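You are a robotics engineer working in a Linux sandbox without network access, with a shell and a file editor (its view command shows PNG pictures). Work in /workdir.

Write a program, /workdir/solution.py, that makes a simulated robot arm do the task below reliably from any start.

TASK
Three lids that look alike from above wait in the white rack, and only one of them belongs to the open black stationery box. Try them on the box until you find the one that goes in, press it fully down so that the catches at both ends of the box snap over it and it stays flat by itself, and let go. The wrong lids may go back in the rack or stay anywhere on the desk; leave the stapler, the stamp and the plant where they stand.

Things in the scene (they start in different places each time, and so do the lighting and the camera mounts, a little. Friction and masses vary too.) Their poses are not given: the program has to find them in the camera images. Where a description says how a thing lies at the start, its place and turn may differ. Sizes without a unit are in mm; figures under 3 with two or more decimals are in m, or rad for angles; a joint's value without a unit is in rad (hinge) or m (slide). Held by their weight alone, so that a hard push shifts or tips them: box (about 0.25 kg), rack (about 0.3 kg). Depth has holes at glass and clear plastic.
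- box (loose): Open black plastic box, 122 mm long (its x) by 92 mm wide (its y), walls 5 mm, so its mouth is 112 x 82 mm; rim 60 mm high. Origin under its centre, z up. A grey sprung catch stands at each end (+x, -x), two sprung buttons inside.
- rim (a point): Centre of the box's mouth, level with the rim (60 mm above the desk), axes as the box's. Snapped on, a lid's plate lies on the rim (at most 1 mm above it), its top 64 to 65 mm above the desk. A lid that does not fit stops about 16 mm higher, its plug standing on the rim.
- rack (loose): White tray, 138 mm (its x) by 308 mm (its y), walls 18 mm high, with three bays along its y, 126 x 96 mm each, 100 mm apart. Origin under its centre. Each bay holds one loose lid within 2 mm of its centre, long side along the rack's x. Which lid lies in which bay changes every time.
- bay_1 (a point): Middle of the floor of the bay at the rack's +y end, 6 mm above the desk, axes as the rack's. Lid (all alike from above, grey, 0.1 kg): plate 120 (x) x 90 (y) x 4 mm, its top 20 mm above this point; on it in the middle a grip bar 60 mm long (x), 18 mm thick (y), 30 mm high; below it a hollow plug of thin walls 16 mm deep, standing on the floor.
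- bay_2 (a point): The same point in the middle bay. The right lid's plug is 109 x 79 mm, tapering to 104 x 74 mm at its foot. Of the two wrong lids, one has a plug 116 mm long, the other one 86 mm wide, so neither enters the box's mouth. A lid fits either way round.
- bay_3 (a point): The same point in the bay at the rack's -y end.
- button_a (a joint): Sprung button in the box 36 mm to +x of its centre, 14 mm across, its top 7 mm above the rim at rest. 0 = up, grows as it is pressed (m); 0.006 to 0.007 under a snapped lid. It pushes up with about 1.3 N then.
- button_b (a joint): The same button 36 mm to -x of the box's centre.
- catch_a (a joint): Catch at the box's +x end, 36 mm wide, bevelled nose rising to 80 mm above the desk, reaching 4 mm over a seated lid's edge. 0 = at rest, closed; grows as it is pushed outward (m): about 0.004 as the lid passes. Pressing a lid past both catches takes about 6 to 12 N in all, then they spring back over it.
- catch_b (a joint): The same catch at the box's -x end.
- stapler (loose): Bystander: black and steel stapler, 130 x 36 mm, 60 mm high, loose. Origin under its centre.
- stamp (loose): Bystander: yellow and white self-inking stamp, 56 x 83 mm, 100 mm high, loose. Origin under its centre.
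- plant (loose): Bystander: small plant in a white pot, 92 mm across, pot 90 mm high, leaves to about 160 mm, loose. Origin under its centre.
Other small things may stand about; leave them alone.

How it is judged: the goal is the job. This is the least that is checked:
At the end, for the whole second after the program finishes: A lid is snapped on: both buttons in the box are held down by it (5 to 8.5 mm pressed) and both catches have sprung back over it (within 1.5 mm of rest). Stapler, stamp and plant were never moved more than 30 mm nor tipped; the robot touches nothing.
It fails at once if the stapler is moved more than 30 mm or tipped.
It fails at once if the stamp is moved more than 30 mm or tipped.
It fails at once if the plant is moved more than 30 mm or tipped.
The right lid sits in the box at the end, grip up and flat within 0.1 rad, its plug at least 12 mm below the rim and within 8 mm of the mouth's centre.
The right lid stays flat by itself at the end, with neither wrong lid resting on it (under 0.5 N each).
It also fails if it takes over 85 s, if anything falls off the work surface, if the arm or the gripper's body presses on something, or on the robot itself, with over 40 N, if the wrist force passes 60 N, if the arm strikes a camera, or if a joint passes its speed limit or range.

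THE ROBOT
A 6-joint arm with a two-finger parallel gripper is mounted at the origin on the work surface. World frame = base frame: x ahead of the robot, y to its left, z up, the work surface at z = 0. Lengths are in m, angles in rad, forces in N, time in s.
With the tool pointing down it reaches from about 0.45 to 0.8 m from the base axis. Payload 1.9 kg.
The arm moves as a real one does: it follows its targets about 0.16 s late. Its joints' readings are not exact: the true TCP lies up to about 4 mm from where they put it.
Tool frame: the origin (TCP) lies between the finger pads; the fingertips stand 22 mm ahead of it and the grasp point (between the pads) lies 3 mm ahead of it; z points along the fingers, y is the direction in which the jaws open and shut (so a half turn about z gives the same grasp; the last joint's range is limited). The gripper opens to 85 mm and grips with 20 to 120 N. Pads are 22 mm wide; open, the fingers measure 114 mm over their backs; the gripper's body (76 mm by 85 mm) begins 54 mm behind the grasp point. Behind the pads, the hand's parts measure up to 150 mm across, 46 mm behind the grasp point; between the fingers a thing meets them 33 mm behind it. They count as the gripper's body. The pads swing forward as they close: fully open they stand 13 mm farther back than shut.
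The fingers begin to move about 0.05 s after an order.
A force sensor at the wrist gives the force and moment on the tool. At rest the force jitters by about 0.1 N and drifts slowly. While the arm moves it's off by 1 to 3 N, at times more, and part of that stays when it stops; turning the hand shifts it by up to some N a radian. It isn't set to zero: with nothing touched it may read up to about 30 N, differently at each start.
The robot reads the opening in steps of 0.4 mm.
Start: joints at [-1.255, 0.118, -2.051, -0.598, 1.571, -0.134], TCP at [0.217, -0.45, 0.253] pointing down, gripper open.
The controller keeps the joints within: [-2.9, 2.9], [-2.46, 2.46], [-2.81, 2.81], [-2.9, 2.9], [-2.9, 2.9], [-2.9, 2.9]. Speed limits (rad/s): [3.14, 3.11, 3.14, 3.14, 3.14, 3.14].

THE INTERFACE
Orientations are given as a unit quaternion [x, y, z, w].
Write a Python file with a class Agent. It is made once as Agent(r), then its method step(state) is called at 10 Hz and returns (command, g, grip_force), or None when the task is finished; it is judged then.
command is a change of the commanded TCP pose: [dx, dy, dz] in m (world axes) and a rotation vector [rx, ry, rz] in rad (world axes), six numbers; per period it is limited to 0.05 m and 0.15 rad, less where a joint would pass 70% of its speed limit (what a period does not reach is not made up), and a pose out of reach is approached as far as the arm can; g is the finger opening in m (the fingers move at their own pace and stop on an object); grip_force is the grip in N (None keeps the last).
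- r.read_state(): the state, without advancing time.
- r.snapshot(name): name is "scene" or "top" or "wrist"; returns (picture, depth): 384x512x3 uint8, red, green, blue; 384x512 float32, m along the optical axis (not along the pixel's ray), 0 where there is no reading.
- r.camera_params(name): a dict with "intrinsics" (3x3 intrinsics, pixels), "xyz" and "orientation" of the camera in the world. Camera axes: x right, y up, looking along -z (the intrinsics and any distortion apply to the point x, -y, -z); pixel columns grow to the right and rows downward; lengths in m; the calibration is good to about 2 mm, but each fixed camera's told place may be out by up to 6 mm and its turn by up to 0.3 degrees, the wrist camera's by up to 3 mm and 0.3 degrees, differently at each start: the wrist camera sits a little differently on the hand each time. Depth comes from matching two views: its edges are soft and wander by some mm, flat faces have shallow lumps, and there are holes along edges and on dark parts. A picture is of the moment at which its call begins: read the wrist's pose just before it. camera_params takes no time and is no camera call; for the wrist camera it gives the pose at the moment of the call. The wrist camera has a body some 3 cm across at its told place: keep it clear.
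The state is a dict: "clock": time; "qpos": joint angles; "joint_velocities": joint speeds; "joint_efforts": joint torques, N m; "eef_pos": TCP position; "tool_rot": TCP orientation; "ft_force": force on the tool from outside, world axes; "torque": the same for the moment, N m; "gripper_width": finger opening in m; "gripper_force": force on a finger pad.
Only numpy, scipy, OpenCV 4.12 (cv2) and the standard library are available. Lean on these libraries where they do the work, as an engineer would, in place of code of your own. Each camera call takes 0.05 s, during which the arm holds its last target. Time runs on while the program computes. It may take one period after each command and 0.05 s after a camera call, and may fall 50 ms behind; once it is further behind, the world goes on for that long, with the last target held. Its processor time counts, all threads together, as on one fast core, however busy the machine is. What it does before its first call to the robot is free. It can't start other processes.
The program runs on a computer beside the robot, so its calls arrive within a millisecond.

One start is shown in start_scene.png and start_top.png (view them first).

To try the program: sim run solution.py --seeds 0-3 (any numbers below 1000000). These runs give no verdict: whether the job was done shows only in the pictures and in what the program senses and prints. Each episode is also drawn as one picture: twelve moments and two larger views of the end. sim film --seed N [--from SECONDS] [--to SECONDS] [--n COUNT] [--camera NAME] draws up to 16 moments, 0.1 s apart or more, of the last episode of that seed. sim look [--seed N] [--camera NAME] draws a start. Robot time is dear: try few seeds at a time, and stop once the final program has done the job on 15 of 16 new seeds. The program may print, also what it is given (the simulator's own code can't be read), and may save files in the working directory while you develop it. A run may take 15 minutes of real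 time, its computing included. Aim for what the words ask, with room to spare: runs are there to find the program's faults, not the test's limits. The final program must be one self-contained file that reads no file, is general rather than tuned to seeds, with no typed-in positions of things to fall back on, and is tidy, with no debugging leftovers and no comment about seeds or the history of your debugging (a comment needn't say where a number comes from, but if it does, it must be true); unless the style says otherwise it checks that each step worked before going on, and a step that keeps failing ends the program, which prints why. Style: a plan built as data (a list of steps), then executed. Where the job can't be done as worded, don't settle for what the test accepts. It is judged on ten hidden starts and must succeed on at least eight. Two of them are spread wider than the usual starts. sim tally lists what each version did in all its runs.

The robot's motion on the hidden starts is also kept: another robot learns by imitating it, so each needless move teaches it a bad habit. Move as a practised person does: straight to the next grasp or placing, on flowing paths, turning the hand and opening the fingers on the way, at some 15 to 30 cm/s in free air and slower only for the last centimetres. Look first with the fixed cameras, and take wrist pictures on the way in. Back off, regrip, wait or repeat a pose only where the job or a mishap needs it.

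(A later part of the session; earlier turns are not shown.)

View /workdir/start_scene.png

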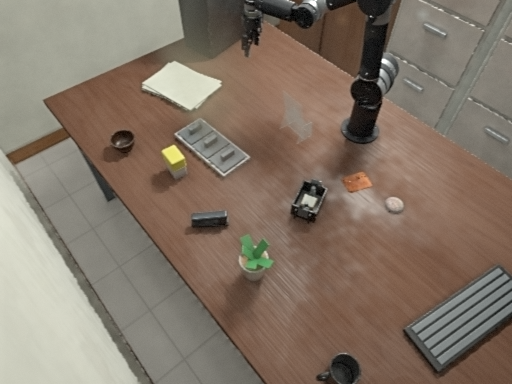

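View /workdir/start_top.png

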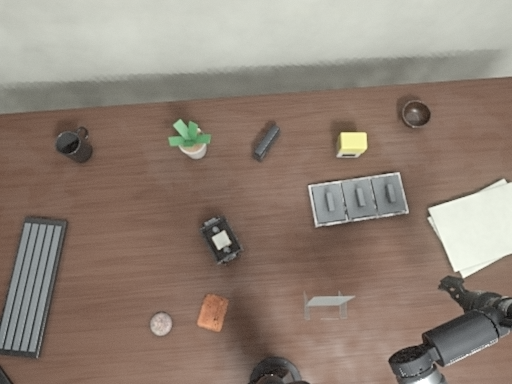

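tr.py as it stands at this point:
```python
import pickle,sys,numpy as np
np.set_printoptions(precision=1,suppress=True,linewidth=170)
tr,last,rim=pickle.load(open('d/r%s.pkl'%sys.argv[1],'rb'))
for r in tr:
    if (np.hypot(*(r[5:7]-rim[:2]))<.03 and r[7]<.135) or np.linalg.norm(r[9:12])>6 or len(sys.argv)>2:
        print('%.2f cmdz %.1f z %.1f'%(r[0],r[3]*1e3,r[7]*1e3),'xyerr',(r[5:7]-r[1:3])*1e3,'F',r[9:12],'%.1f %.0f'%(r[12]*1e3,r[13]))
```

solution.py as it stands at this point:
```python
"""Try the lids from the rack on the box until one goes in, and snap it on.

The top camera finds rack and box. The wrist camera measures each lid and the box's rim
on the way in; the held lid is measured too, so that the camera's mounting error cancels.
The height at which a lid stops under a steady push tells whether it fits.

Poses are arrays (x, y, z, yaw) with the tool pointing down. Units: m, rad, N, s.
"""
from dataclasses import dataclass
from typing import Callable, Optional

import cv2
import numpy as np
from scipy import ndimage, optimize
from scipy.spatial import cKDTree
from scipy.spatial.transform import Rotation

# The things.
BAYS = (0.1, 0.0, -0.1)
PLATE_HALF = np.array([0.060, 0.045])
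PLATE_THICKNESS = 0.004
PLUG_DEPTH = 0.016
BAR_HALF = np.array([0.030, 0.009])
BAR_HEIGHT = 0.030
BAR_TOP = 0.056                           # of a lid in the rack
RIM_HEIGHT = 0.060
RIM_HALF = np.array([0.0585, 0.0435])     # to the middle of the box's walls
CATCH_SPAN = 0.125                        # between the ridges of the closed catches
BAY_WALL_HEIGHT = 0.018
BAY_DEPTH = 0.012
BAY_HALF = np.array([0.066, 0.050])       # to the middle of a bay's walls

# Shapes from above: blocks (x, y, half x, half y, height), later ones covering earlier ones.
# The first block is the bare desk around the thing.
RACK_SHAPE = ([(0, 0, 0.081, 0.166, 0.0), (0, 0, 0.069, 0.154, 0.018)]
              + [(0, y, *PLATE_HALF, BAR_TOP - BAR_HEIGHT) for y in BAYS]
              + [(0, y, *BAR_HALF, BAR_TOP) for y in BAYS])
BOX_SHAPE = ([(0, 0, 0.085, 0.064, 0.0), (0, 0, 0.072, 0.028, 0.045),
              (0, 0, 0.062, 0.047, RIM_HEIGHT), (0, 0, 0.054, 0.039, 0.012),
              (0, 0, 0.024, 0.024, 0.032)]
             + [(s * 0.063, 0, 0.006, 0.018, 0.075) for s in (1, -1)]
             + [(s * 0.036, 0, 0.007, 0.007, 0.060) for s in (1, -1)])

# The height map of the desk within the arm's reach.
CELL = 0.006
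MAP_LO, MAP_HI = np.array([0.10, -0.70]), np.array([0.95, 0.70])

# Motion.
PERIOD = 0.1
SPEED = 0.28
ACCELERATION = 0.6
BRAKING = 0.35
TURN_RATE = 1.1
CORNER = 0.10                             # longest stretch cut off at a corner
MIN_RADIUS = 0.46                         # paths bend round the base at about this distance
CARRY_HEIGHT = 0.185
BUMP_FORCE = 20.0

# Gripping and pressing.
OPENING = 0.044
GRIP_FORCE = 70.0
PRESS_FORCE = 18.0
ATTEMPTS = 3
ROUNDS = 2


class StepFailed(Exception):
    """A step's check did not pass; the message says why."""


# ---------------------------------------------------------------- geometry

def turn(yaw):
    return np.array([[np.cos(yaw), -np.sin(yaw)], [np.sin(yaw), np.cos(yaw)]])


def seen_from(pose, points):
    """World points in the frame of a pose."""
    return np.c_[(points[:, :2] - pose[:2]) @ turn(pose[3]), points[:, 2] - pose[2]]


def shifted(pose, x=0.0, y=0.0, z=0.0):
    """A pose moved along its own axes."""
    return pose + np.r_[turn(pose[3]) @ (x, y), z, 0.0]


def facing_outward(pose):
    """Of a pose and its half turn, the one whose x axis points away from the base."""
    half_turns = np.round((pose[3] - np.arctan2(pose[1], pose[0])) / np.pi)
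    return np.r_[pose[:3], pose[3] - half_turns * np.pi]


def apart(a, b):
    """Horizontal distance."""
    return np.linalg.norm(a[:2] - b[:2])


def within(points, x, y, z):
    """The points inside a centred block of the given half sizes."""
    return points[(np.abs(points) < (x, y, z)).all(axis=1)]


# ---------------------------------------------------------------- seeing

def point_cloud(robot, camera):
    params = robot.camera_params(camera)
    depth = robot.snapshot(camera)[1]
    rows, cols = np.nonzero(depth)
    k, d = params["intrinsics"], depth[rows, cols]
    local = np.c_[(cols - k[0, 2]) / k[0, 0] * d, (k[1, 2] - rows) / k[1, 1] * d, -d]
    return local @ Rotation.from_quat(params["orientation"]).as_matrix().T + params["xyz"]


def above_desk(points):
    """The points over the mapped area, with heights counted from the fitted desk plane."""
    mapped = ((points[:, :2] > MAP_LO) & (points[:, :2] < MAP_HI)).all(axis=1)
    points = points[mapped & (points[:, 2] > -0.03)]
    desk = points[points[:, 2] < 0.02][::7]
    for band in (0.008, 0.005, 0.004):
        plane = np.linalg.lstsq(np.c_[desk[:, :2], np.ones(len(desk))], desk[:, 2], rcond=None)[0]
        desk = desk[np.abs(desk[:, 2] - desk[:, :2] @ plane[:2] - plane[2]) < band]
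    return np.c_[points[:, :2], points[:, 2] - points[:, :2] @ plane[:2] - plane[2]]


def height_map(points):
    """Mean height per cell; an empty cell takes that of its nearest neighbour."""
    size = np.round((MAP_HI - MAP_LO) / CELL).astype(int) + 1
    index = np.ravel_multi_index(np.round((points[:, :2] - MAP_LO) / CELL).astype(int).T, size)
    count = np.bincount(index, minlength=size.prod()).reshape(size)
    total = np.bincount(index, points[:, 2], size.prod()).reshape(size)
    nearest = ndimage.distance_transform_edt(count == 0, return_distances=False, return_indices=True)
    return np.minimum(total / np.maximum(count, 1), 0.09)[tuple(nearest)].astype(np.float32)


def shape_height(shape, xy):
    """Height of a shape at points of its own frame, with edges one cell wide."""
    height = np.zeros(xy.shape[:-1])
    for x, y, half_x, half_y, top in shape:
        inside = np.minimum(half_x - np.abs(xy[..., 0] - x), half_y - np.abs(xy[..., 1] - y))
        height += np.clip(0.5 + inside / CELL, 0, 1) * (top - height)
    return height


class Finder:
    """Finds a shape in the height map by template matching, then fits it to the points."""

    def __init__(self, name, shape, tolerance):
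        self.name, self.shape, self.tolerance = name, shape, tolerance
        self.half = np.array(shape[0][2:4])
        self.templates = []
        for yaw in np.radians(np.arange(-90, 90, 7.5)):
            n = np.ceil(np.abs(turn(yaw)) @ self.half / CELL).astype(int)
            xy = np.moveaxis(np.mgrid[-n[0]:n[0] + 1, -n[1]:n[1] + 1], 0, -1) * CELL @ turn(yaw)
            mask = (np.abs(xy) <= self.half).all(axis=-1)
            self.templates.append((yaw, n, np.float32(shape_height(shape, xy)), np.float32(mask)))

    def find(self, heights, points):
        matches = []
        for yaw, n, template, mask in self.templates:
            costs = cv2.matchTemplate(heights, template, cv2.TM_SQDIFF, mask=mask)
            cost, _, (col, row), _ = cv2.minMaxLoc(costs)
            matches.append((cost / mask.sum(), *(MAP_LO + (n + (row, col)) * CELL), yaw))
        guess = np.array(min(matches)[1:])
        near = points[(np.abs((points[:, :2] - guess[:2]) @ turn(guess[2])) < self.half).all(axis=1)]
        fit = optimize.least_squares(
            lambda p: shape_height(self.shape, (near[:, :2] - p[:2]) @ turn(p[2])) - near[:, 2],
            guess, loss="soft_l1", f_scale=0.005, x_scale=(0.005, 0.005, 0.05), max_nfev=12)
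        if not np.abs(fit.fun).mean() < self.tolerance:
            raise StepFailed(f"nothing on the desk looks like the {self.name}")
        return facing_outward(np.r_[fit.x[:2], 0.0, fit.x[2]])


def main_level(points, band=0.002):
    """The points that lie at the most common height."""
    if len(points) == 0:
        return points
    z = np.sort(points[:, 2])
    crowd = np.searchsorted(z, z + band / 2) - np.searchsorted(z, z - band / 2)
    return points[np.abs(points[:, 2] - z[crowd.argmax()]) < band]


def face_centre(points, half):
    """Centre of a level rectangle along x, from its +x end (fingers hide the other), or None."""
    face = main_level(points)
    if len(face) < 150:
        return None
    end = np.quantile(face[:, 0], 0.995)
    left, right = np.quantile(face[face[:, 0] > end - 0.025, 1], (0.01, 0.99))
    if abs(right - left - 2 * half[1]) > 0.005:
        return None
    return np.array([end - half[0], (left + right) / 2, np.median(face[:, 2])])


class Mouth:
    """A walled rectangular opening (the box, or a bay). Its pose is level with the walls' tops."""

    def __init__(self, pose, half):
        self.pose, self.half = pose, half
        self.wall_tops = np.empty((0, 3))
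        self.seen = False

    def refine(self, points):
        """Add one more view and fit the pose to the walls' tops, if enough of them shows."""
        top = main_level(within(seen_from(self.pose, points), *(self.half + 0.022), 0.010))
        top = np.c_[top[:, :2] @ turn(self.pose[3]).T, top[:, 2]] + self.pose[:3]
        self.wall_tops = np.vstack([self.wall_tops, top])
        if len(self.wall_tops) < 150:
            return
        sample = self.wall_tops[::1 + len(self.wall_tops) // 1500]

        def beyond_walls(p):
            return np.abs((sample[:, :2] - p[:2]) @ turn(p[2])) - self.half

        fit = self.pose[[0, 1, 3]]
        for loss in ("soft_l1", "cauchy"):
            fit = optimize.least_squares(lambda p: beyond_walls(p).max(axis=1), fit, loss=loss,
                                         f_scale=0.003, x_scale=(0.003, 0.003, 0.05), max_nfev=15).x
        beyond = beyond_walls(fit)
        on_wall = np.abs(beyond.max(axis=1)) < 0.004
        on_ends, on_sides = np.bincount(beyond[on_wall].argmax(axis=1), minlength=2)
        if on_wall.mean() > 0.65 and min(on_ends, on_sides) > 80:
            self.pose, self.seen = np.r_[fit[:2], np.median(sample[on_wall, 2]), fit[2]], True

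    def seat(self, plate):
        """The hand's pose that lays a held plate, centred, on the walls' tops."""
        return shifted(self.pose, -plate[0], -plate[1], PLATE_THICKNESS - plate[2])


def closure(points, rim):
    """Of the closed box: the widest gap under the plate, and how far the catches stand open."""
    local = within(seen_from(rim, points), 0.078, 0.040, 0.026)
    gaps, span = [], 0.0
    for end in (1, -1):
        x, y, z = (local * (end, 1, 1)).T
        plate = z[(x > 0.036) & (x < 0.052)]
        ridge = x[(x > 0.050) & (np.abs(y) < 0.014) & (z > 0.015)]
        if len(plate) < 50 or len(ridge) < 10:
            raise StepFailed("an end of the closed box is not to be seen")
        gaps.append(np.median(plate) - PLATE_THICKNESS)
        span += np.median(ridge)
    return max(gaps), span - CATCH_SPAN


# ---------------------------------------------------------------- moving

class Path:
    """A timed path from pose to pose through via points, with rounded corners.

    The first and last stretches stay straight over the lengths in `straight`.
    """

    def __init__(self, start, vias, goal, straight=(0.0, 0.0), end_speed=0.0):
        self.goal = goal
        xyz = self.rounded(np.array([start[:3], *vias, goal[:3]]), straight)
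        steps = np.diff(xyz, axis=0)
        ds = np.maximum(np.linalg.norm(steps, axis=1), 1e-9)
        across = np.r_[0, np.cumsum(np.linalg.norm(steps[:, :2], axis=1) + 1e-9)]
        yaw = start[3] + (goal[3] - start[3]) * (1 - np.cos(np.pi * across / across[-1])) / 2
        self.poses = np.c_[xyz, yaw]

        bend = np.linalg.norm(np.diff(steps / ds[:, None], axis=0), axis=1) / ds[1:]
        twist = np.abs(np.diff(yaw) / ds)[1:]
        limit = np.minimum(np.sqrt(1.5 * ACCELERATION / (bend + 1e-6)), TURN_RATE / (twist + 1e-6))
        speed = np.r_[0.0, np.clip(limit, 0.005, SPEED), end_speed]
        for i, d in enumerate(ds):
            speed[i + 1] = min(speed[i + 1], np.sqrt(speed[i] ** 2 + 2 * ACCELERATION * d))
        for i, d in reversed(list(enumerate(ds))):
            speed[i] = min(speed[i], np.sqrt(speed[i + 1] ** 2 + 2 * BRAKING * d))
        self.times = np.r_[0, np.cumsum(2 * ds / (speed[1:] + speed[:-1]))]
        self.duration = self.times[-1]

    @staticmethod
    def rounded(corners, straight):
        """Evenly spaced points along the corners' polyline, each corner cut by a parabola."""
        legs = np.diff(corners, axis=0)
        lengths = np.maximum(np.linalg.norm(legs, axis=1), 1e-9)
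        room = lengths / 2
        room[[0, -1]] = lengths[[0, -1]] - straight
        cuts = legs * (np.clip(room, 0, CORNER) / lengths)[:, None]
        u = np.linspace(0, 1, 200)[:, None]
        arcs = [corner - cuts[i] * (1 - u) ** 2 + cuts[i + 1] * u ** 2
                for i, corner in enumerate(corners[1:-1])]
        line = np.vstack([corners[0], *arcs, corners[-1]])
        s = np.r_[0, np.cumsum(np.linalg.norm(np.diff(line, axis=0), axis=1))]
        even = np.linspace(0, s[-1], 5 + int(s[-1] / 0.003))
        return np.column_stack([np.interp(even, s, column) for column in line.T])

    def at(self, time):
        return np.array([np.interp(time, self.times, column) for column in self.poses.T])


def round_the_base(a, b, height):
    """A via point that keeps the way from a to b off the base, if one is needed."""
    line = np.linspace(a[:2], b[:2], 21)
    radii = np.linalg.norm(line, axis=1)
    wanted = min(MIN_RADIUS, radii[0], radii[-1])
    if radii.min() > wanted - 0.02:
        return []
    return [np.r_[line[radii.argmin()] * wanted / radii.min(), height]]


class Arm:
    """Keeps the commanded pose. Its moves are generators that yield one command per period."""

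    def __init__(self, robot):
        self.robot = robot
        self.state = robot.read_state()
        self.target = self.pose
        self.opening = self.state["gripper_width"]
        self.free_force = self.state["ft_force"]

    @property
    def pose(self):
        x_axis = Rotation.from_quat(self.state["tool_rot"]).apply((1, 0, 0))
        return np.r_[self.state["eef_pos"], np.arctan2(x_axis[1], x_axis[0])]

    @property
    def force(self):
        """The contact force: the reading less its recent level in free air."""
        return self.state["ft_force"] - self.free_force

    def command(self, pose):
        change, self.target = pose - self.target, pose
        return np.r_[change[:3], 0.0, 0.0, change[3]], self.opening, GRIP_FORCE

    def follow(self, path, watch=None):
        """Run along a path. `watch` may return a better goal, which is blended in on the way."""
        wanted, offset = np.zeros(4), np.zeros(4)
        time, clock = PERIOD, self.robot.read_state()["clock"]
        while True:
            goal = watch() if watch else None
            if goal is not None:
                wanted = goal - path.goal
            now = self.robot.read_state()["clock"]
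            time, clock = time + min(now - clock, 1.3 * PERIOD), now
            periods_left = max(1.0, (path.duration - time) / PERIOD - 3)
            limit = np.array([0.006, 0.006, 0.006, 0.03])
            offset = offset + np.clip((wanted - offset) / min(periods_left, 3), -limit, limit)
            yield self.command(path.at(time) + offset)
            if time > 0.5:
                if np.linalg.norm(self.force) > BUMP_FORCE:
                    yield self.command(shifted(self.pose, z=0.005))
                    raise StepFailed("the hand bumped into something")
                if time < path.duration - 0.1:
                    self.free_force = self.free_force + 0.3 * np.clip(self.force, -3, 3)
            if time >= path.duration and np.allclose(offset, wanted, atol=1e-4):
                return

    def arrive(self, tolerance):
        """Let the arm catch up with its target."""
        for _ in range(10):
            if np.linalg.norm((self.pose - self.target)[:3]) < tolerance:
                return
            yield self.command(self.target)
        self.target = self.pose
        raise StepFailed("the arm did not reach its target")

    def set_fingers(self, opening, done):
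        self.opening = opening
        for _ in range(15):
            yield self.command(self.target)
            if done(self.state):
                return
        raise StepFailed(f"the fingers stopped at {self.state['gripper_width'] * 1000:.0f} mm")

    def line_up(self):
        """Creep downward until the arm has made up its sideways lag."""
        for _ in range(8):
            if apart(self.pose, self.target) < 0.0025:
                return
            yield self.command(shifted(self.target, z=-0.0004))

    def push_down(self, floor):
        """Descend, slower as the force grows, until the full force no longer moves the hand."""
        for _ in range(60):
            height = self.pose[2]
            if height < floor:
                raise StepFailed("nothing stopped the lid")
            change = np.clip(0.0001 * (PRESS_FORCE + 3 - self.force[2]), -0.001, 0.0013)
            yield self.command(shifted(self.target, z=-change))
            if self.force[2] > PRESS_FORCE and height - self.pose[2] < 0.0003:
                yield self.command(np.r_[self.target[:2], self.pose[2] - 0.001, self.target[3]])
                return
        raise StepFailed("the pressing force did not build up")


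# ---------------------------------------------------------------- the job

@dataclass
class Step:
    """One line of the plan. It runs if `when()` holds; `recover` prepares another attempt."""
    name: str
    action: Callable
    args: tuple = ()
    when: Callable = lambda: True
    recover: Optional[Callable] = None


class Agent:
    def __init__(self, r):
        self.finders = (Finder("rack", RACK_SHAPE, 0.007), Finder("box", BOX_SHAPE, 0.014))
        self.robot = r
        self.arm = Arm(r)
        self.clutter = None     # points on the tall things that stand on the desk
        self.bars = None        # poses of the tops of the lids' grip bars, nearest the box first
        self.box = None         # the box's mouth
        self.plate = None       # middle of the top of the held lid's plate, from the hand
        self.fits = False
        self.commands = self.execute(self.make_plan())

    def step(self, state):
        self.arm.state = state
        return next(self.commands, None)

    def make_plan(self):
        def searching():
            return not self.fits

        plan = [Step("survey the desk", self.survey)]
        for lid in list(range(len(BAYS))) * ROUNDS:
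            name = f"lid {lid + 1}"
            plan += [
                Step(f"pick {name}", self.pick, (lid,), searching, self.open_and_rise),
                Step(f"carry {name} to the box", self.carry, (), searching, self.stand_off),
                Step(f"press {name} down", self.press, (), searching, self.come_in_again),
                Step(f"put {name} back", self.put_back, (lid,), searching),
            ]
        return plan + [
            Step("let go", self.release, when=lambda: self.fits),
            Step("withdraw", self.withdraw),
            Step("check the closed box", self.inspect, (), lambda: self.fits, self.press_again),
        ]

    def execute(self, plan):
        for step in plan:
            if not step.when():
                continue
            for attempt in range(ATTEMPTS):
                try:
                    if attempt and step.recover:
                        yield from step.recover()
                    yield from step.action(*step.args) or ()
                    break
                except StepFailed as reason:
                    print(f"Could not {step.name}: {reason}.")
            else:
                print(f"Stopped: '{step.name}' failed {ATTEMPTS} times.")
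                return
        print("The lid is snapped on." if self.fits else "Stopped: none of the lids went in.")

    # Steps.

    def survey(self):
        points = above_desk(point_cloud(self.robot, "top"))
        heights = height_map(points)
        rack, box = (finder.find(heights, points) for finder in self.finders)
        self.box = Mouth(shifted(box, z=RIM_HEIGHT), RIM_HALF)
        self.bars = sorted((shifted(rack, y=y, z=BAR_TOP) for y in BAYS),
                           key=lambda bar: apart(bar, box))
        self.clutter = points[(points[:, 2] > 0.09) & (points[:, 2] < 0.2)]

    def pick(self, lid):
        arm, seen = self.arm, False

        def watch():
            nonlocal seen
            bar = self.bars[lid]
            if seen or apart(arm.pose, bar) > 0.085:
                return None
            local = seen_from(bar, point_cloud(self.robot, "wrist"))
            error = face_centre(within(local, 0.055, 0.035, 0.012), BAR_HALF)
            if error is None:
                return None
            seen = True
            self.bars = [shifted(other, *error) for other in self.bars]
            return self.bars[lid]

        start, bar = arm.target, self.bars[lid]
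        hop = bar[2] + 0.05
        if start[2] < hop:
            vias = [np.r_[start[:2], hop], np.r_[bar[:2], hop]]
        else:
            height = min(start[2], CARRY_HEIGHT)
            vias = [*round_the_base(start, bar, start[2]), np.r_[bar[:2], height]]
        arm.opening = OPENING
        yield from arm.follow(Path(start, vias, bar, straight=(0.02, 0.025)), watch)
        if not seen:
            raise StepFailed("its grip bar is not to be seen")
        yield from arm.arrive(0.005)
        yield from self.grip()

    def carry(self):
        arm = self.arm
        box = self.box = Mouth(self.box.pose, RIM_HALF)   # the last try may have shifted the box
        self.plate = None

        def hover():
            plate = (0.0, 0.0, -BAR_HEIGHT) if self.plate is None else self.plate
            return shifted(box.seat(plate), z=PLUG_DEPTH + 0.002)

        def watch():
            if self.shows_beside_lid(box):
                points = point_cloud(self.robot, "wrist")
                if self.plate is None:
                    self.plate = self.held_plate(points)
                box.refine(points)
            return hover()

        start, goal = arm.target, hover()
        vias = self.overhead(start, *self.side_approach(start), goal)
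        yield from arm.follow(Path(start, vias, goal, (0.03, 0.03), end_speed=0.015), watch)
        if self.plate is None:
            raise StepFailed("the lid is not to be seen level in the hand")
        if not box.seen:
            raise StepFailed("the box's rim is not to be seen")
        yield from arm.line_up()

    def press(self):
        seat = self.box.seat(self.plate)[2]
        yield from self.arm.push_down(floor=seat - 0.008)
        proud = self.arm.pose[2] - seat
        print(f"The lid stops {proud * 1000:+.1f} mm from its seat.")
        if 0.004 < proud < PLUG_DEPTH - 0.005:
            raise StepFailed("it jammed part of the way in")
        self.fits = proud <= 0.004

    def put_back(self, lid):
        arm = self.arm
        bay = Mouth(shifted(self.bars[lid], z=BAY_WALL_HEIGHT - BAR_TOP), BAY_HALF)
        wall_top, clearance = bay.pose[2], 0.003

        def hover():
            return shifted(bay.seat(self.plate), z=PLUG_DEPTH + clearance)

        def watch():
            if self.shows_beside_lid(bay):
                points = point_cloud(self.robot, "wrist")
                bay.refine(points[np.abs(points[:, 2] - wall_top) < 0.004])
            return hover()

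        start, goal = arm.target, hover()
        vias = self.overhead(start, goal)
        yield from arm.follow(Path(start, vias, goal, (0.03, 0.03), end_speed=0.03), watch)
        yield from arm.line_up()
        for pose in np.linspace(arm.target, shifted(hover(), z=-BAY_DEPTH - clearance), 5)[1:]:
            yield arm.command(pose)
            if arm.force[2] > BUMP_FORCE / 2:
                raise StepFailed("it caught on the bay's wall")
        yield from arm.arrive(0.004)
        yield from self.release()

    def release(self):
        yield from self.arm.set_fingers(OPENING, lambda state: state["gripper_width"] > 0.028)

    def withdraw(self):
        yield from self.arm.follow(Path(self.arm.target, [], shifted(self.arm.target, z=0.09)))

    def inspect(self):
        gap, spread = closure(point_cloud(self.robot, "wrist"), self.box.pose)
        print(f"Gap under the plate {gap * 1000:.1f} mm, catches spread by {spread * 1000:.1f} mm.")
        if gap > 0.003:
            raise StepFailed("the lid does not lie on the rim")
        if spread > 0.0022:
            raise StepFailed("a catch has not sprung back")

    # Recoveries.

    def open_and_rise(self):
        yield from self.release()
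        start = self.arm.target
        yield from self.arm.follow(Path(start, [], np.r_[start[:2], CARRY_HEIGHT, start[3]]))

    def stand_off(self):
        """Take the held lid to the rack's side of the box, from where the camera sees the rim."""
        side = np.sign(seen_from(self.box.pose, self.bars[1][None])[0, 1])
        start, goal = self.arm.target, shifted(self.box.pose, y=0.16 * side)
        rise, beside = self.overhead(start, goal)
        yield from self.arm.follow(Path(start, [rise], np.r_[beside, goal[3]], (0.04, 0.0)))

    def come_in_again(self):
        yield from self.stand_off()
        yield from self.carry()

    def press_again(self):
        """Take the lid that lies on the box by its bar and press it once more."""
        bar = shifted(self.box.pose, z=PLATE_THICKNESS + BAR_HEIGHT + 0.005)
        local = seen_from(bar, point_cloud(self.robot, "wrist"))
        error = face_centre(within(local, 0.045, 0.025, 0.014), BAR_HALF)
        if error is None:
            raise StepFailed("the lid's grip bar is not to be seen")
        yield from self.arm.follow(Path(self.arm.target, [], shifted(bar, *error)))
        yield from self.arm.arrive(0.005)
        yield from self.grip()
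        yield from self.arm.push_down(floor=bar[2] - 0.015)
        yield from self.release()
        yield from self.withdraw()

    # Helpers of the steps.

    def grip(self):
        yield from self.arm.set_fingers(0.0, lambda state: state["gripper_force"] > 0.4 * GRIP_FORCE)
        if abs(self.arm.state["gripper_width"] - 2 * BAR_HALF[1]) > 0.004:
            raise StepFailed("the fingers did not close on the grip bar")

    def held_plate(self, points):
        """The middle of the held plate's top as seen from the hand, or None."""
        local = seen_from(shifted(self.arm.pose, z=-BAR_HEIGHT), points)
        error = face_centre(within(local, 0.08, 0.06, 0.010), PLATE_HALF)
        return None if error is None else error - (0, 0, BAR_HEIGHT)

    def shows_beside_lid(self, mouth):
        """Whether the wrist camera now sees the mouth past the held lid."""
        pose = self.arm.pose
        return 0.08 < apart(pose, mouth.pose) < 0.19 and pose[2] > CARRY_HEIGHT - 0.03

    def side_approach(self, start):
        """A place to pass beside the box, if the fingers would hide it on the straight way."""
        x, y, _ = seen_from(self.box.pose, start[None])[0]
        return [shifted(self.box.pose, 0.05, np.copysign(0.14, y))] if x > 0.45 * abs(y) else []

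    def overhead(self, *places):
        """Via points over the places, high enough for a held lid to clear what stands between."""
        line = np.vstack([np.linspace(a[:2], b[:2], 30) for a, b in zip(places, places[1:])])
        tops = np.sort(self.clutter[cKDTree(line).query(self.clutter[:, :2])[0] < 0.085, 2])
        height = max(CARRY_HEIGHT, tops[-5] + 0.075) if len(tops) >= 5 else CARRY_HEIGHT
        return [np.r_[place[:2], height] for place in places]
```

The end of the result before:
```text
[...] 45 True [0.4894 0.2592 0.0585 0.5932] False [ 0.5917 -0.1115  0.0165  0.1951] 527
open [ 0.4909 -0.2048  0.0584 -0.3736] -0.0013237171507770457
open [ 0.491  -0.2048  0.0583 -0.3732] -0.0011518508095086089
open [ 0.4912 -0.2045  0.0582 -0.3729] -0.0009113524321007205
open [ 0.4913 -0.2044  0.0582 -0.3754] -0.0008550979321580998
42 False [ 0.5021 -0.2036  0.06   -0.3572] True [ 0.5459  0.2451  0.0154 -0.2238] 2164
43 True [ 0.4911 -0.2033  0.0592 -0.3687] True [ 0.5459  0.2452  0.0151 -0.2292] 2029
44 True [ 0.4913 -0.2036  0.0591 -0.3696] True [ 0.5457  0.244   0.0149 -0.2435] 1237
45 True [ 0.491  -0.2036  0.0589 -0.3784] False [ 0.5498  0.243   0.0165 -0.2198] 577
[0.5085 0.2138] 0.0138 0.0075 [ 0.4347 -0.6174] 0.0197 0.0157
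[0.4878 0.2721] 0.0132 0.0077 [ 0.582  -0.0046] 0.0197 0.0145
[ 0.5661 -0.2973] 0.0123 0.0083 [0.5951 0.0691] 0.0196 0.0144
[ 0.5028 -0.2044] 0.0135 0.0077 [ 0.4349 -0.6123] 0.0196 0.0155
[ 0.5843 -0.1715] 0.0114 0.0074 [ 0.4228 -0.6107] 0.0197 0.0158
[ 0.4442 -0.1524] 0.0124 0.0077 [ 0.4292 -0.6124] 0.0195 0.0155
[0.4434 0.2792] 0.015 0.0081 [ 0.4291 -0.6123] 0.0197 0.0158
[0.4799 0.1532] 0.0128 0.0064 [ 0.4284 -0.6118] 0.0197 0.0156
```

```bash
cd /workdir; python3 - <<'E'
s=open('solution.py').read()
def rep(a,b,new):
    global s
    i=s.index(a); j=s.index(b,i); s=s[:i]+new+s[j:]
def sub(a,b):
    global s
    assert s.count(a)==1,a; s=s.replace(a,b)
sub("CATCH_SPAN = 0.125","CATCH_SPAN = 0.124")
sub("BOX_SHAPE, 0.014","BOX_SHAPE, 0.012")
rep("        for pose in np.linspace(arm.target","        yield from self.release()","        yield from arm.set_down(arm_floor())\n")
sub("arm.set_down(arm_floor())","arm.set_down(hover()[2] - clearance - BAY_DEPTH)")
sub("    def push_down",'''    def set_down(self, height):
        """Descend gently to a height; nothing may be in the way."""
        for _ in range(25):
            if self.pose[2] < height + 0.0045:
                return
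            if self.force[2] > SNAG_FORCE:
                yield self.command(shifted(self.pose, z=0.005))
                break
            yield self.command(shifted(self.target, z=max(height - self.target[2], -0.0022)))
        raise StepFailed("it caught on something on the way down")

    def push_down''')
sub("BUMP_FORCE = 20.0\n","BUMP_FORCE = 20.0\nSNAG_FORCE = 7.0\n")
rep("        guess = np.array(min(matches)","def main_level",'''        for _, *guess in sorted(matches)[:6]:
            pose, error = self.fit(points, np.array(guess))
            if error < self.tolerance:
                return facing_outward(pose)
        raise StepFailed(f"nothing on the desk looks like the {self.name}")

    def fit(self, points, guess):
        near = points[(np.abs((points[:, :2] - guess[:2]) @ turn(guess[2])) < self.half).all(axis=1)]
        if len(near) < 200:
            return None, np.inf
        fit = optimize.least_squares(
            lambda p: shape_height(self.shape, (near[:, :2] - p[:2]) @ turn(p[2])) - near[:, 2],
            guess, loss="soft_l1", f_scale=0.005, x_scale=(0.005, 0.005, 0.05), max_nfev=12)
        return np.r_[fit.x[:2], 0.0, fit.x[2]], np.abs(fit.fun).mean()


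''')
open('solution.py','w').write(s)
E
rm d/r*; cat solution.py wrap.txt > dbg.py; sim run dbg.py --seeds 2-6
```

```text
seed 2: ran (19.96 s, 0.11 s of it while the program computed)
  peaks (forces smoothed over 0.04 s; joint_speed as a share of its limit): {'wrist_N': 25.6, 'joint_speed': 0.25}
  printed:
    ID 502_-204 [ 0.5028 -0.2042  0.06   -0.3675] [ 0.5568  0.25    0.056  -0.2198]
      face 0.03 1077 [-11.1  -7.6  -1.9]
      face 0.06 16360 [-0.  -1.2 -1.9]
      mouth 0.0585 2205 True [-11.6   0.8  -1.1  -2.8]
      mouth 0.0585 4381 True [ 0.  -0.2 -0.  -2.3]
      mouth 0.0585 5776 True [-0.1 -0.  -0.  -0.9]
    The lid stops +15.2 mm from its seat.
      mouth 0.066 2164 True [ 0.8 -0.2 -0.6 -6.4]
      mouth 0.066 4236 True [ 0.1  0.  -0.   0.8]
      mouth 0.066 5490 True [ 0.   0.1 -0.  -0.8]
      face 0.03 2876 [ 0.8  0.9 -0.5]
      face 0.06 16450 [-0.5 -1.2 -0.9]
      mouth 0.0585 1749 True [-0.3 -0.   0.2  0.2]
      mouth 0.0585 4091 True [-0.  -0.1 -0.1 -0.3]
      mouth 0.0585 5650 True [ 0.  -0.  -0.  -0.8]
    The lid stops -0.9 mm from its seat.
    Gap under the plate 0.5 mm, catches spread by 0.4 mm.
    The lid is snapped on.
seed 3: ran (10.2 s, 0.1 s of it while the program computed)
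  peaks (forces smoothed over 0.04 s; joint_speed as a share of its limit): {'wrist_N': 23.69, 'joint_speed': 0.2}
  printed:
    ID 508_214 [0.5085 0.2144 0.06   0.2955] [ 0.61   -0.2159  0.056   0.1017]
      face 0.03 1241 [-7.5  1.3 -1.1]
      face 0.06 16540 [ 1.  -0.6 -1.5]
      mouth 0.0585 2014 True [-3.3 -1.7 -0.9  3.7]
      mouth 0.0585 3941 True [-0.   0.  -0.1  1.3]
      mouth 0.0585 5605 True [ 0.   0.   0.  -0.1]
    The lid stops -0.2 mm from its seat.
    Gap under the plate 1.2 mm, catches spread by 0.7 mm.
    The lid is snapped on.
seed 4: ran (19.33 s, 0.08 s of it while the program computed)
  peaks (forces smoothed over 0.04 s; joint_speed as a share of its limit): {'wrist_N': 26.15, 'joint_speed': 0.36}
  printed:
    ID 583_-172 [ 0.5838 -0.1721  0.06   -0.0219] [0.424  0.2175 0.056  0.1774]
      face 0.03 1021 [ 0.5 -3.9 -4.9]
      face 0.06 15887 [ 1.1 -0.3 -1.2]
      mouth 0.0585 2434 True [ 1.7  0.8 -5.2  3.1]
      mouth 0.0585 4345 True [-0.1  0.1  0.  -0.4]
      mouth 0.0585 5900 True [-0.  -0.1 -0.1  0.6]
    The lid stops +16.5 mm from its seat.
      mouth 0.066 1737 True [-0.4  0.2 -0.3  8.8]
      mouth 0.066 2996 True [ 0.1  0.2 -0.   2.9]
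      mouth 0.066 4135 True [ 0.1  0.3  0.1 -0.4]
      face 0.03 2902 [-0.2  1.6  0.1]
      face 0.06 15779 [ 0.7 -0.5 -1.1]
      mouth 0.0585 2064 True [-1.7  1.3  0.1 10.9]
      mouth 0.0585 4276 True [-0.1 -0.  -0.  -3.5]
      mouth 0.0585 5815 True [ 0.  -0.1 -0.   1.3]
    The lid stops +0.5 mm from its seat.
    Gap under the plate 1.4 mm, catches spread by 0.1 mm.
    The lid is snapped on.
seed 5: ran (57.44 s, 0.09 s of it while the program computed)
  peaks (forces smoothed over 0.04 s; joint_speed as a share of its limit): {'wrist_N': 26.99, 'joint_speed': 0.23}
  printed:
    ID 480_152 [0.4802 0.153  0.06   0.0511] [ 0.6405 -0.2165  0.056   0.0399]
      face 0.03 1241 [-0.4 -3.8 -2.9]
      face 0.06 15413 [ 0.5 -1.4 -1.3]
      mouth 0.0585 1310 True [ 1.1 -4.5 -3.1  1.7]
      mouth 0.0585 2608 True [-0.2  0.   0.   0.3]
      mouth 0.0585 3426 True [-0.   0.1  0.  -0.5]
    The lid stops +16.2 mm from its seat.
      mouth 0.066 3345 True [0.1 0.6 0.3 4.1]
      mouth 0.066 6056 True [-0.  -0.4 -0.  -0.7]
      mouth 0.066 8227 True [ 0.   0.1 -0.1  7.1]
      face 0.03 3065 [1.2 2.3 0.2]
      face 0.06 15093 [-0.5 -1.3 -1.5]
      mouth 0.0585 1387 True [-1.5 -0.5 -0.  -4.7]
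      mouth 0.0585 2739 True [-0.1  0.1  0.   1.4]
      mouth 0.0585 3524 True [-0.   0.1  0.1 -0.2]
    The lid stops +15.6 mm from its seat.
      mouth 0.066 2533 True [-0.7 -2.   0.1  6.9]
      mouth 0.066 4599 True [-0.  -0.  -0.1  2.4]
      mouth 0.066 6375 True [ 0.   0.  -0.  -0.5]
      face 0.03 2898 [-1.  -0.5 -0.1]
      face 0.06 15169 [-0.5 -1.3 -1.3]
      mouth 0.0585 1675 True [ 0.3  0.1 -0.1  2.2]
      mouth 0.0585 3172 True [-0.1 -0.   0.  -2.7]
      mouth 0.0585 4118 True [-0.   0.   0.  -0.3]
    The lid stops +14.9 mm from its seat.
      mouth 0.066 2390 True [ 0.5 -1.6  0.2  5.7]
      mouth 0.066 4350 True [ 0.  -0.  -0.1  2.8]
      mouth 0.066 6108 True [-0.   0.1 -0.1 -0.8]
      face 0.03 2616 [ 0.4 -2.4 -0.3]
      face 0.06 15213 [-0.7 -1.3 -1.1]
      mouth 0.0585 1428 True [ 1.1 -0.8 -0.1  1. ]
      mouth 0.0585 2810 True [-0.3  0.1  0.1 -1. ]
      mouth 0.0585 3643 True [ 0.  -0.   0.   1.1]
    The lid stops +16.1 mm from its seat.
      mouth 0.066 3344 True [-0.5  1.2  0.5  2.3]
      mouth 0.066 6028 True [ 0.1 -0.2 -0.   3.7]
      mouth 0.066 8211 True [-0.  -0.1  0.  -0.4]
      face 0.03 2380 [0.  1.5 0.4]
      face 0.06 15097 [-0.5 -1.2 -1.6]
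      mouth 0.0585 1393 True [-1.4 -0.6  0.  -1.5]
      mouth 0.0585 2713 True [-0.   0.1  0.  -0.8]
      mouth 0.0585 3497 True [ 0.   0.1 -0.1  0.2]
    The lid stops +15.7 mm from its seat.
      mouth 0.066 2535 True [-0.1 -0.6  0.1  6.5]
      mouth 0.066 4643 True [ 0.  -0.  -0.   2.5]
      mouth 0.066 6453 True [-0.1 -0.1 -0.1  1. ]
      face 0.03 2965 [ 0.   0.1 -0.1]
      face 0.06 15177 [-0.5 -1.1 -1.4]
      mouth 0.0585 1634 True [0.3 0.2 0.  1.7]
      mouth 0.0585 3097 True [-0.1  0.   0.   0.9]
      mouth 0.0585 4011 True [-0.   0.   0.   0.9]
    The lid stops +15.2 mm from its seat.
      mouth 0.066 2388 True [-0.1 -0.6  0.2  2.9]
      mouth 0.066 4411 True [-0.   0.  -0.1  2.9]
      mouth 0.066 6170 True [-0.  -0.1 -0.   2.2]
    Stopped: none of the lids went in.
seed 6: ran (19.94 s, 0.09 s of it while the program computed)
  peaks (forces smoothed over 0.04 s; joint_speed as a share of its limit): {'wrist_N': 25.53, 'joint_speed': 0.24}
  printed:
    ID 444_-152 [ 0.4444 -0.1529  0.06   -0.2538] [ 0.5622  0.2817  0.056  -0.2333]
      face 0.03 1194 [-2.2 -2.3  1.5]
      face 0.06 16143 [ 0.3 -1.4 -2.4]
      mouth 0.0585 1700 True [ -0.9   4.2   1.6 -12.2]
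      mouth 0.0585 3785 True [-0.2 -0.1 -0.1 -4.2]
      mouth 0.0585 5067 True [-0.1  0.  -0.   0.1]
    The lid stops +15.1 mm from its seat.
      mouth 0.066 2466 True [ 1.1 -1.7 -0.4 -3.8]
      mouth 0.066 4821 True [0.1 0.  0.  0.6]
      mouth 0.066 6468 True [ 0.1  0.2 -0.1  0.8]
      face 0.03 2833 [ 2.8 -0.2 -0.7]
      face 0.06 16208 [-0.  -1.3 -1.3]
      mouth 0.0585 1888 True [ 0.8 -0.5  0.1  3.2]
      mouth 0.0585 3952 True [-0.1 -0.1 -0.1 -1.5]
      mouth 0.0585 5100 True [ 0.1 -0.1  0.1 -0.6]
    The lid stops -0.7 mm from its seat.
    Gap under the plate 1.2 mm, catches spread by 0.0 mm.
    The lid is snapped on.
seed 2 drawn, picture: /workdir/pics/film_20_2.png
seed 3 drawn, picture: /workdir/pics/film_20_3.png
seed 4 drawn, picture: /workdir/pics/film_20_4.png
seed 5 drawn, picture: /workdir/pics/film_20_5.png
seed 6 drawn, picture: /workdir/pics/film_20_6.png
5 run
```

```bash
cd /workdir; python3 tr.py 480_152 | head -52; echo; python3 tr.py 444_-152; sim film --seed 5 --from 23 --to 26.5 --n 8 --camera wrist
```

View /workdir/pics/film_20_5.png

```text
5.74 cmdz 110.9 z 132.4 xyerr [ 2.7 -1.6] F [ 0.3  0.2 -0.1] 16.4 71
5.84 cmdz 110.3 z 122.9 xyerr [ 2.4 -1.5] F [-1.  -0.9  1.9] 16.4 71
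5.94 cmdz 109.9 z 116.9 xyerr [ 2.2 -1.3] F [-0.3 -0.7  3. ] 16.4 71
6.04 cmdz 108.6 z 114.0 xyerr [ 1.9 -0.9] F [ 1.2 -1.6  2.9] 16.4 71
6.14 cmdz 107.3 z 112.3 xyerr [ 1.2 -0.6] F [ 1.3 -0.6  1.6] 16.4 71
6.24 cmdz 106.0 z 110.9 xyerr [ 0.8 -0.4] F [ 0.9 -0.9  1.7] 16.4 71
6.34 cmdz 104.7 z 109.2 xyerr [ 0.5 -0.3] F [ 1.3 -1.   1.7] 16.4 71
6.44 cmdz 104.0 z 108.5 xyerr [ 1.1 -0.1] F [-2.7 -2.6 14.4] 16.4 73
6.54 cmdz 107.5 z 108.5 xyerr [1.9 0. ] F [-6.1 -3.1 24.1] 16.4 74
6.64 cmdz 110.5 z 108.5 xyerr [2.4 0.1] F [-7.6 -3.2 26.9] 16.4 75
6.74 cmdz 119.5 z 108.5 xyerr [2.2 0.1] F [ 3.  -1.4 13.5] 16.4 73
6.84 cmdz 134.5 z 108.7 xyerr [ 0.4 -0.2] F [ 1.4 -1.3 -1.4] 16.4 71
6.94 cmdz 152.3 z 112.0 xyerr [-4.1  1.9] F [ 0.4 -0.4 -2.7] 16.4 71
7.04 cmdz 166.5 z 123.5 xyerr [-10.1  11.6] F [ 1.  -0.3  0. ] 16.4 71
14.19 cmdz 110.6 z 129.1 xyerr [ 3.1 -3.3] F [ 0.4  0.8 -0.2] 16.4 71
14.29 cmdz 110.2 z 120.9 xyerr [ 2.9 -3.2] F [ 0.3 -0.4 -0.2] 16.4 71
14.39 cmdz 109.8 z 115.6 xyerr [ 2.2 -2.5] F [ 0.2 -0.7 -0. ] 16.4 71
14.49 cmdz 108.5 z 112.9 xyerr [ 1.4 -1.7] F [ 0.6 -0.2 -0.3] 16.4 71
14.59 cmdz 107.2 z 111.8 xyerr [ 1.  -0.9] F [ 0.7 -0.1 -0.1] 16.4 71
14.69 cmdz 105.9 z 110.6 xyerr [ 0.8 -0.5] F [ 0.9 -0.3 -0.1] 16.4 71
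14.79 cmdz 104.6 z 108.9 xyerr [ 0.4 -0.3] F [ 0.3 -0.6 -0.2] 16.4 71
14.89 cmdz 103.8 z 108.5 xyerr [ 1.1 -0.1] F [-3.1 -1.3 13.5] 16.4 73
14.99 cmdz 107.3 z 108.3 xyerr [1.9 0.1] F [-4.5  0.  20.5] 16.4 74
15.09 cmdz 110.3 z 108.2 xyerr [2.4 0.1] F [-5.4 -0.3 23.4] 16.4 75
15.19 cmdz 119.3 z 108.3 xyerr [2.3 0.1] F [ 0.6 -1.2 15. ] 16.4 73
15.29 cmdz 134.3 z 108.8 xyerr [ 0.6 -0.1] F [ 0.3 -0.5 -0.3] 16.4 71
15.39 cmdz 152.2 z 112.3 xyerr [-3.5  2.1] F [ 1.  -0.2 -2.2] 16.4 71
15.49 cmdz 166.4 z 123.6 xyerr [-8.4 12.3] F [-0.5 -0.4 -1.5] 16.4 71
23.24 cmdz 111.1 z 133.4 xyerr [ 3.4 -3.4] F [-0.5 -0.2 -0.1] 16.8 70
23.34 cmdz 110.3 z 123.7 xyerr [ 3.1 -3.2] F [0.5 0.1 0.3] 16.8 70
23.44 cmdz 109.9 z 117.4 xyerr [ 2.7 -2.8] F [ 1.4 -0.8 -0.3] 16.8 70
23.54 cmdz 109.5 z 113.7 xyerr [ 1.7 -2. ] F [ 0.2  0.1 -0.6] 16.8 70
23.64 cmdz 108.2 z 112.3 xyerr [ 1.2 -1.2] F [ 0.5 -1.   1.8] 16.8 70
23.74 cmdz 106.9 z 112.0 xyerr [ 1.3 -0.6] F [ 0.2 -1.3  4.1] 16.8 71
23.84 cmdz 105.8 z 111.3 xyerr [ 1.6 -0.3] F [-0.9 -2.5  9.4] 16.8 71
23.94 cmdz 105.0 z 110.7 xyerr [ 2.1 -0.2] F [-1.2 -3.3 13.4] 16.8 72
24.04 cmdz 104.6 z 110.3 xyerr [ 2.8 -0.1] F [-1.2 -3.5 16.9] 16.8 72
24.14 cmdz 104.4 z 109.9 xyerr [ 3.2 -0.1] F [-1.5 -4.3 18.8] 16.8 73
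24.24 cmdz 108.7 z 109.7 xyerr [ 3.5 -0. ] F [-2.  -4.3 20.6] 16.8 73
24.34 cmdz 111.7 z 107.2 xyerr [ 1.6 -0.1] F [-1.5  0.1  0.7] 16.8 70
24.44 cmdz 120.7 z 105.9 xyerr [-0.3 -0.3] F [2.1 0.3 0.8] 16.8 70
24.54 cmdz 135.7 z 108.0 xyerr [-1.7 -0.5] F [ 1.2 -0.2 -0.4] 16.8 70
24.64 cmdz 153.2 z 114.2 xyerr [-3.7  2.1] F [ 1.3 -0.1 -1.5] 16.8 70
24.74 cmdz 167.1 z 126.3 xyerr [-7.1 12.9] F [ 1.4 -0.2 -1.6] 16.8 70
32.69 cmdz 110.7 z 130.4 xyerr [-0.  -0.3] F [-0.7 -0.4 -0.2] 16.8 71
32.79 cmdz 110.1 z 121.0 xyerr [-0.2 -0.2] F [-0.7 -0.4  0.3] 16.8 71
32.89 cmdz 108.8 z 115.5 xyerr [ 0.2 -0.1] F [-0.6 -0.6  2.9] 16.8 72
32.99 cmdz 107.5 z 112.8 xyerr [ 0.3 -0.1] F [-0.5  0.1  1.4] 16.8 71
33.09 cmdz 106.2 z 111.0 xyerr [ 0.2 -0.1] F [-0.6 -0.3  1.3] 16.8 71
33.19 cmdz 104.9 z 109.4 xyerr [ 0.2 -0.1] F [-0.3 -0.4  0.9] 16.8 71
33.29 cmdz 104.2 z 108.2 xyerr [ 0.5 -0.1] F [-4.4 -0.6 13.9] 16.8 73
33.39 cmdz 107.2 z 108.2 xyerr [1.4 0.1] F [-5.5 -1.4 19. ] 16.8 74

4.29 cmdz 69.5 z 59.0 xyerr [0.3 0.5] F [-1.5 -0.6  6. ] 16.4 71
6.54 cmdz 115.9 z 132.0 xyerr [0.5 1.8] F [-0.2 -0.6 -0.9] 16.4 70
6.64 cmdz 114.6 z 123.8 xyerr [0.3 1.8] F [-0.3 -0.7 -1.3] 16.4 70
6.74 cmdz 113.3 z 119.2 xyerr [0.4 1.4] F [ 0.4  0.3 -0.4] 16.4 70
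6.84 cmdz 112.0 z 116.8 xyerr [0.4 0.8] F [-0.2 -0.  -0.2] 16.4 70
6.94 cmdz 110.7 z 115.3 xyerr [0.4 0.3] F [-0.1  0.2 -0.1] 16.4 70
7.04 cmdz 109.4 z 113.9 xyerr [ 0.4 -0. ] F [-0.6 -0.   0.3] 16.4 70
7.14 cmdz 108.4 z 113.1 xyerr [ 0.9 -0.4] F [-2.3  1.3 10.7] 16.4 72
7.24 cmdz 112.0 z 113.0 xyerr [ 1.7 -0.9] F [-5.4  2.3 20.8] 16.4 73
7.34 cmdz 115.1 z 113.0 xyerr [ 2.3 -1.2] F [-5.9  2.6 25.9] 16.4 74
7.44 cmdz 124.1 z 113.1 xyerr [ 2.1 -1.1] F [ 3.8 -1.7 13. ] 16.4 72
7.54 cmdz 139.0 z 113.3 xyerr [ 0.3 -0.2] F [ 2.2 -1.  -1. ] 16.4 70
7.64 cmdz 155.5 z 117.2 xyerr [-3.1 -1.7] F [ 1.1 -0.3 -2.9] 16.4 70
7.74 cmdz 168.6 z 128.6 xyerr [ -6.2 -12.9] F [ 0.6 -0.3 -0.7] 16.4 70
15.29 cmdz 114.9 z 128.0 xyerr [2.8 2.1] F [-0.2  0.  -0.4] 16.4 69
15.39 cmdz 114.5 z 121.8 xyerr [2.7 1.9] F [ 0.4  0.8 -0.5] 16.4 69
15.49 cmdz 113.2 z 118.3 xyerr [1.9 1.4] F [ 0.   0.  -0.6] 16.4 69
15.59 cmdz 111.9 z 116.7 xyerr [1.3 0.7] F [-0.   0.3 -0.1] 16.4 69
15.69 cmdz 110.6 z 115.7 xyerr [1.1 0.1] F [-0.4  1.1  3.3] 16.4 70
15.79 cmdz 109.4 z 114.8 xyerr [ 1.4 -0.4] F [-0.9  2.7  9.4] 16.4 71
15.89 cmdz 108.6 z 114.1 xyerr [ 2.  -0.7] F [-1.4  3.3 12.6] 16.4 71
15.99 cmdz 108.1 z 113.6 xyerr [ 2.5 -0.9] F [-1.5  4.  16. ] 16.4 72
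16.09 cmdz 106.8 z 113.0 xyerr [ 2.8 -1.1] F [1.9 1.9 8.3] 16.4 70
16.19 cmdz 105.5 z 110.0 xyerr [ 0.9 -0.4] F [-1.  -0.2  1.2] 16.4 70
16.29 cmdz 104.2 z 108.2 xyerr [ 0.3 -0.3] F [ 0.5 -0.   3.1] 16.4 70
16.39 cmdz 102.9 z 107.0 xyerr [ 0.4 -0.4] F [ 0.5 -0.1  3.8] 16.4 70
16.49 cmdz 101.6 z 105.6 xyerr [ 0.3 -0.4] F [0.6 0.4 4.5] 16.4 70
16.59 cmdz 100.3 z 104.3 xyerr [ 0.3 -0.3] F [0.8 0.3 4.5] 16.4 70
16.69 cmdz 99.0 z 103.0 xyerr [ 0.3 -0.4] F [ 0.9 -0.   5.6] 16.4 70
16.79 cmdz 97.7 z 101.8 xyerr [ 0.3 -0.4] F [1.1 0.1 4.1] 16.4 70
16.89 cmdz 96.4 z 100.0 xyerr [-0.  -0.2] F [1.5 0.2 3.5] 16.4 70
16.99 cmdz 95.1 z 98.7 xyerr [-0.  -0.2] F [0.6 0.  3.6] 16.4 70
17.09 cmdz 93.8 z 97.1 xyerr [-0.3 -0. ] F [0.  0.6 0.9] 16.4 69
17.19 cmdz 93.0 z 96.2 xyerr [ 0.  -0.2] F [-3.3  1.8 12.9] 16.4 71
17.29 cmdz 95.2 z 96.2 xyerr [ 0.9 -0.6] F [-5.3  2.9 19.7] 16.4 72
17.39 cmdz 95.2 z 96.2 xyerr [ 1.4 -0.9] F [-5.8  3.6 25. ] 16.4 73
17.49 cmdz 95.2 z 95.8 xyerr [ 1.  -0.7] F [0.7 0.6 1.5] 22.5 0
17.59 cmdz 98.3 z 94.8 xyerr [ 0.2 -0.3] F [0.1 0.4 1. ] 37.1 0
17.69 cmdz 107.3 z 94.3 xyerr [-0.4 -0. ] F [-0.3  0.6  0.5] 43.9 0
17.79 cmdz 122.2 z 95.6 xyerr [-1.2  0.4] F [0.3 0.4 0.5] 43.9 0
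17.89 cmdz 141.0 z 101.2 xyerr [-2.5  1.1] F [ 0.7 -0.1  0.7] 43.9 0
17.99 cmdz 156.9 z 112.9 xyerr [-2.6  1.1] F [-0.1  0.6  0.9] 43.9 0
18.09 cmdz 169.2 z 129.3 xyerr [-2.   0.8] F [0.4 0.1 0.5] 43.9 0
picture: /workdir/pics/part_1_5.png
```

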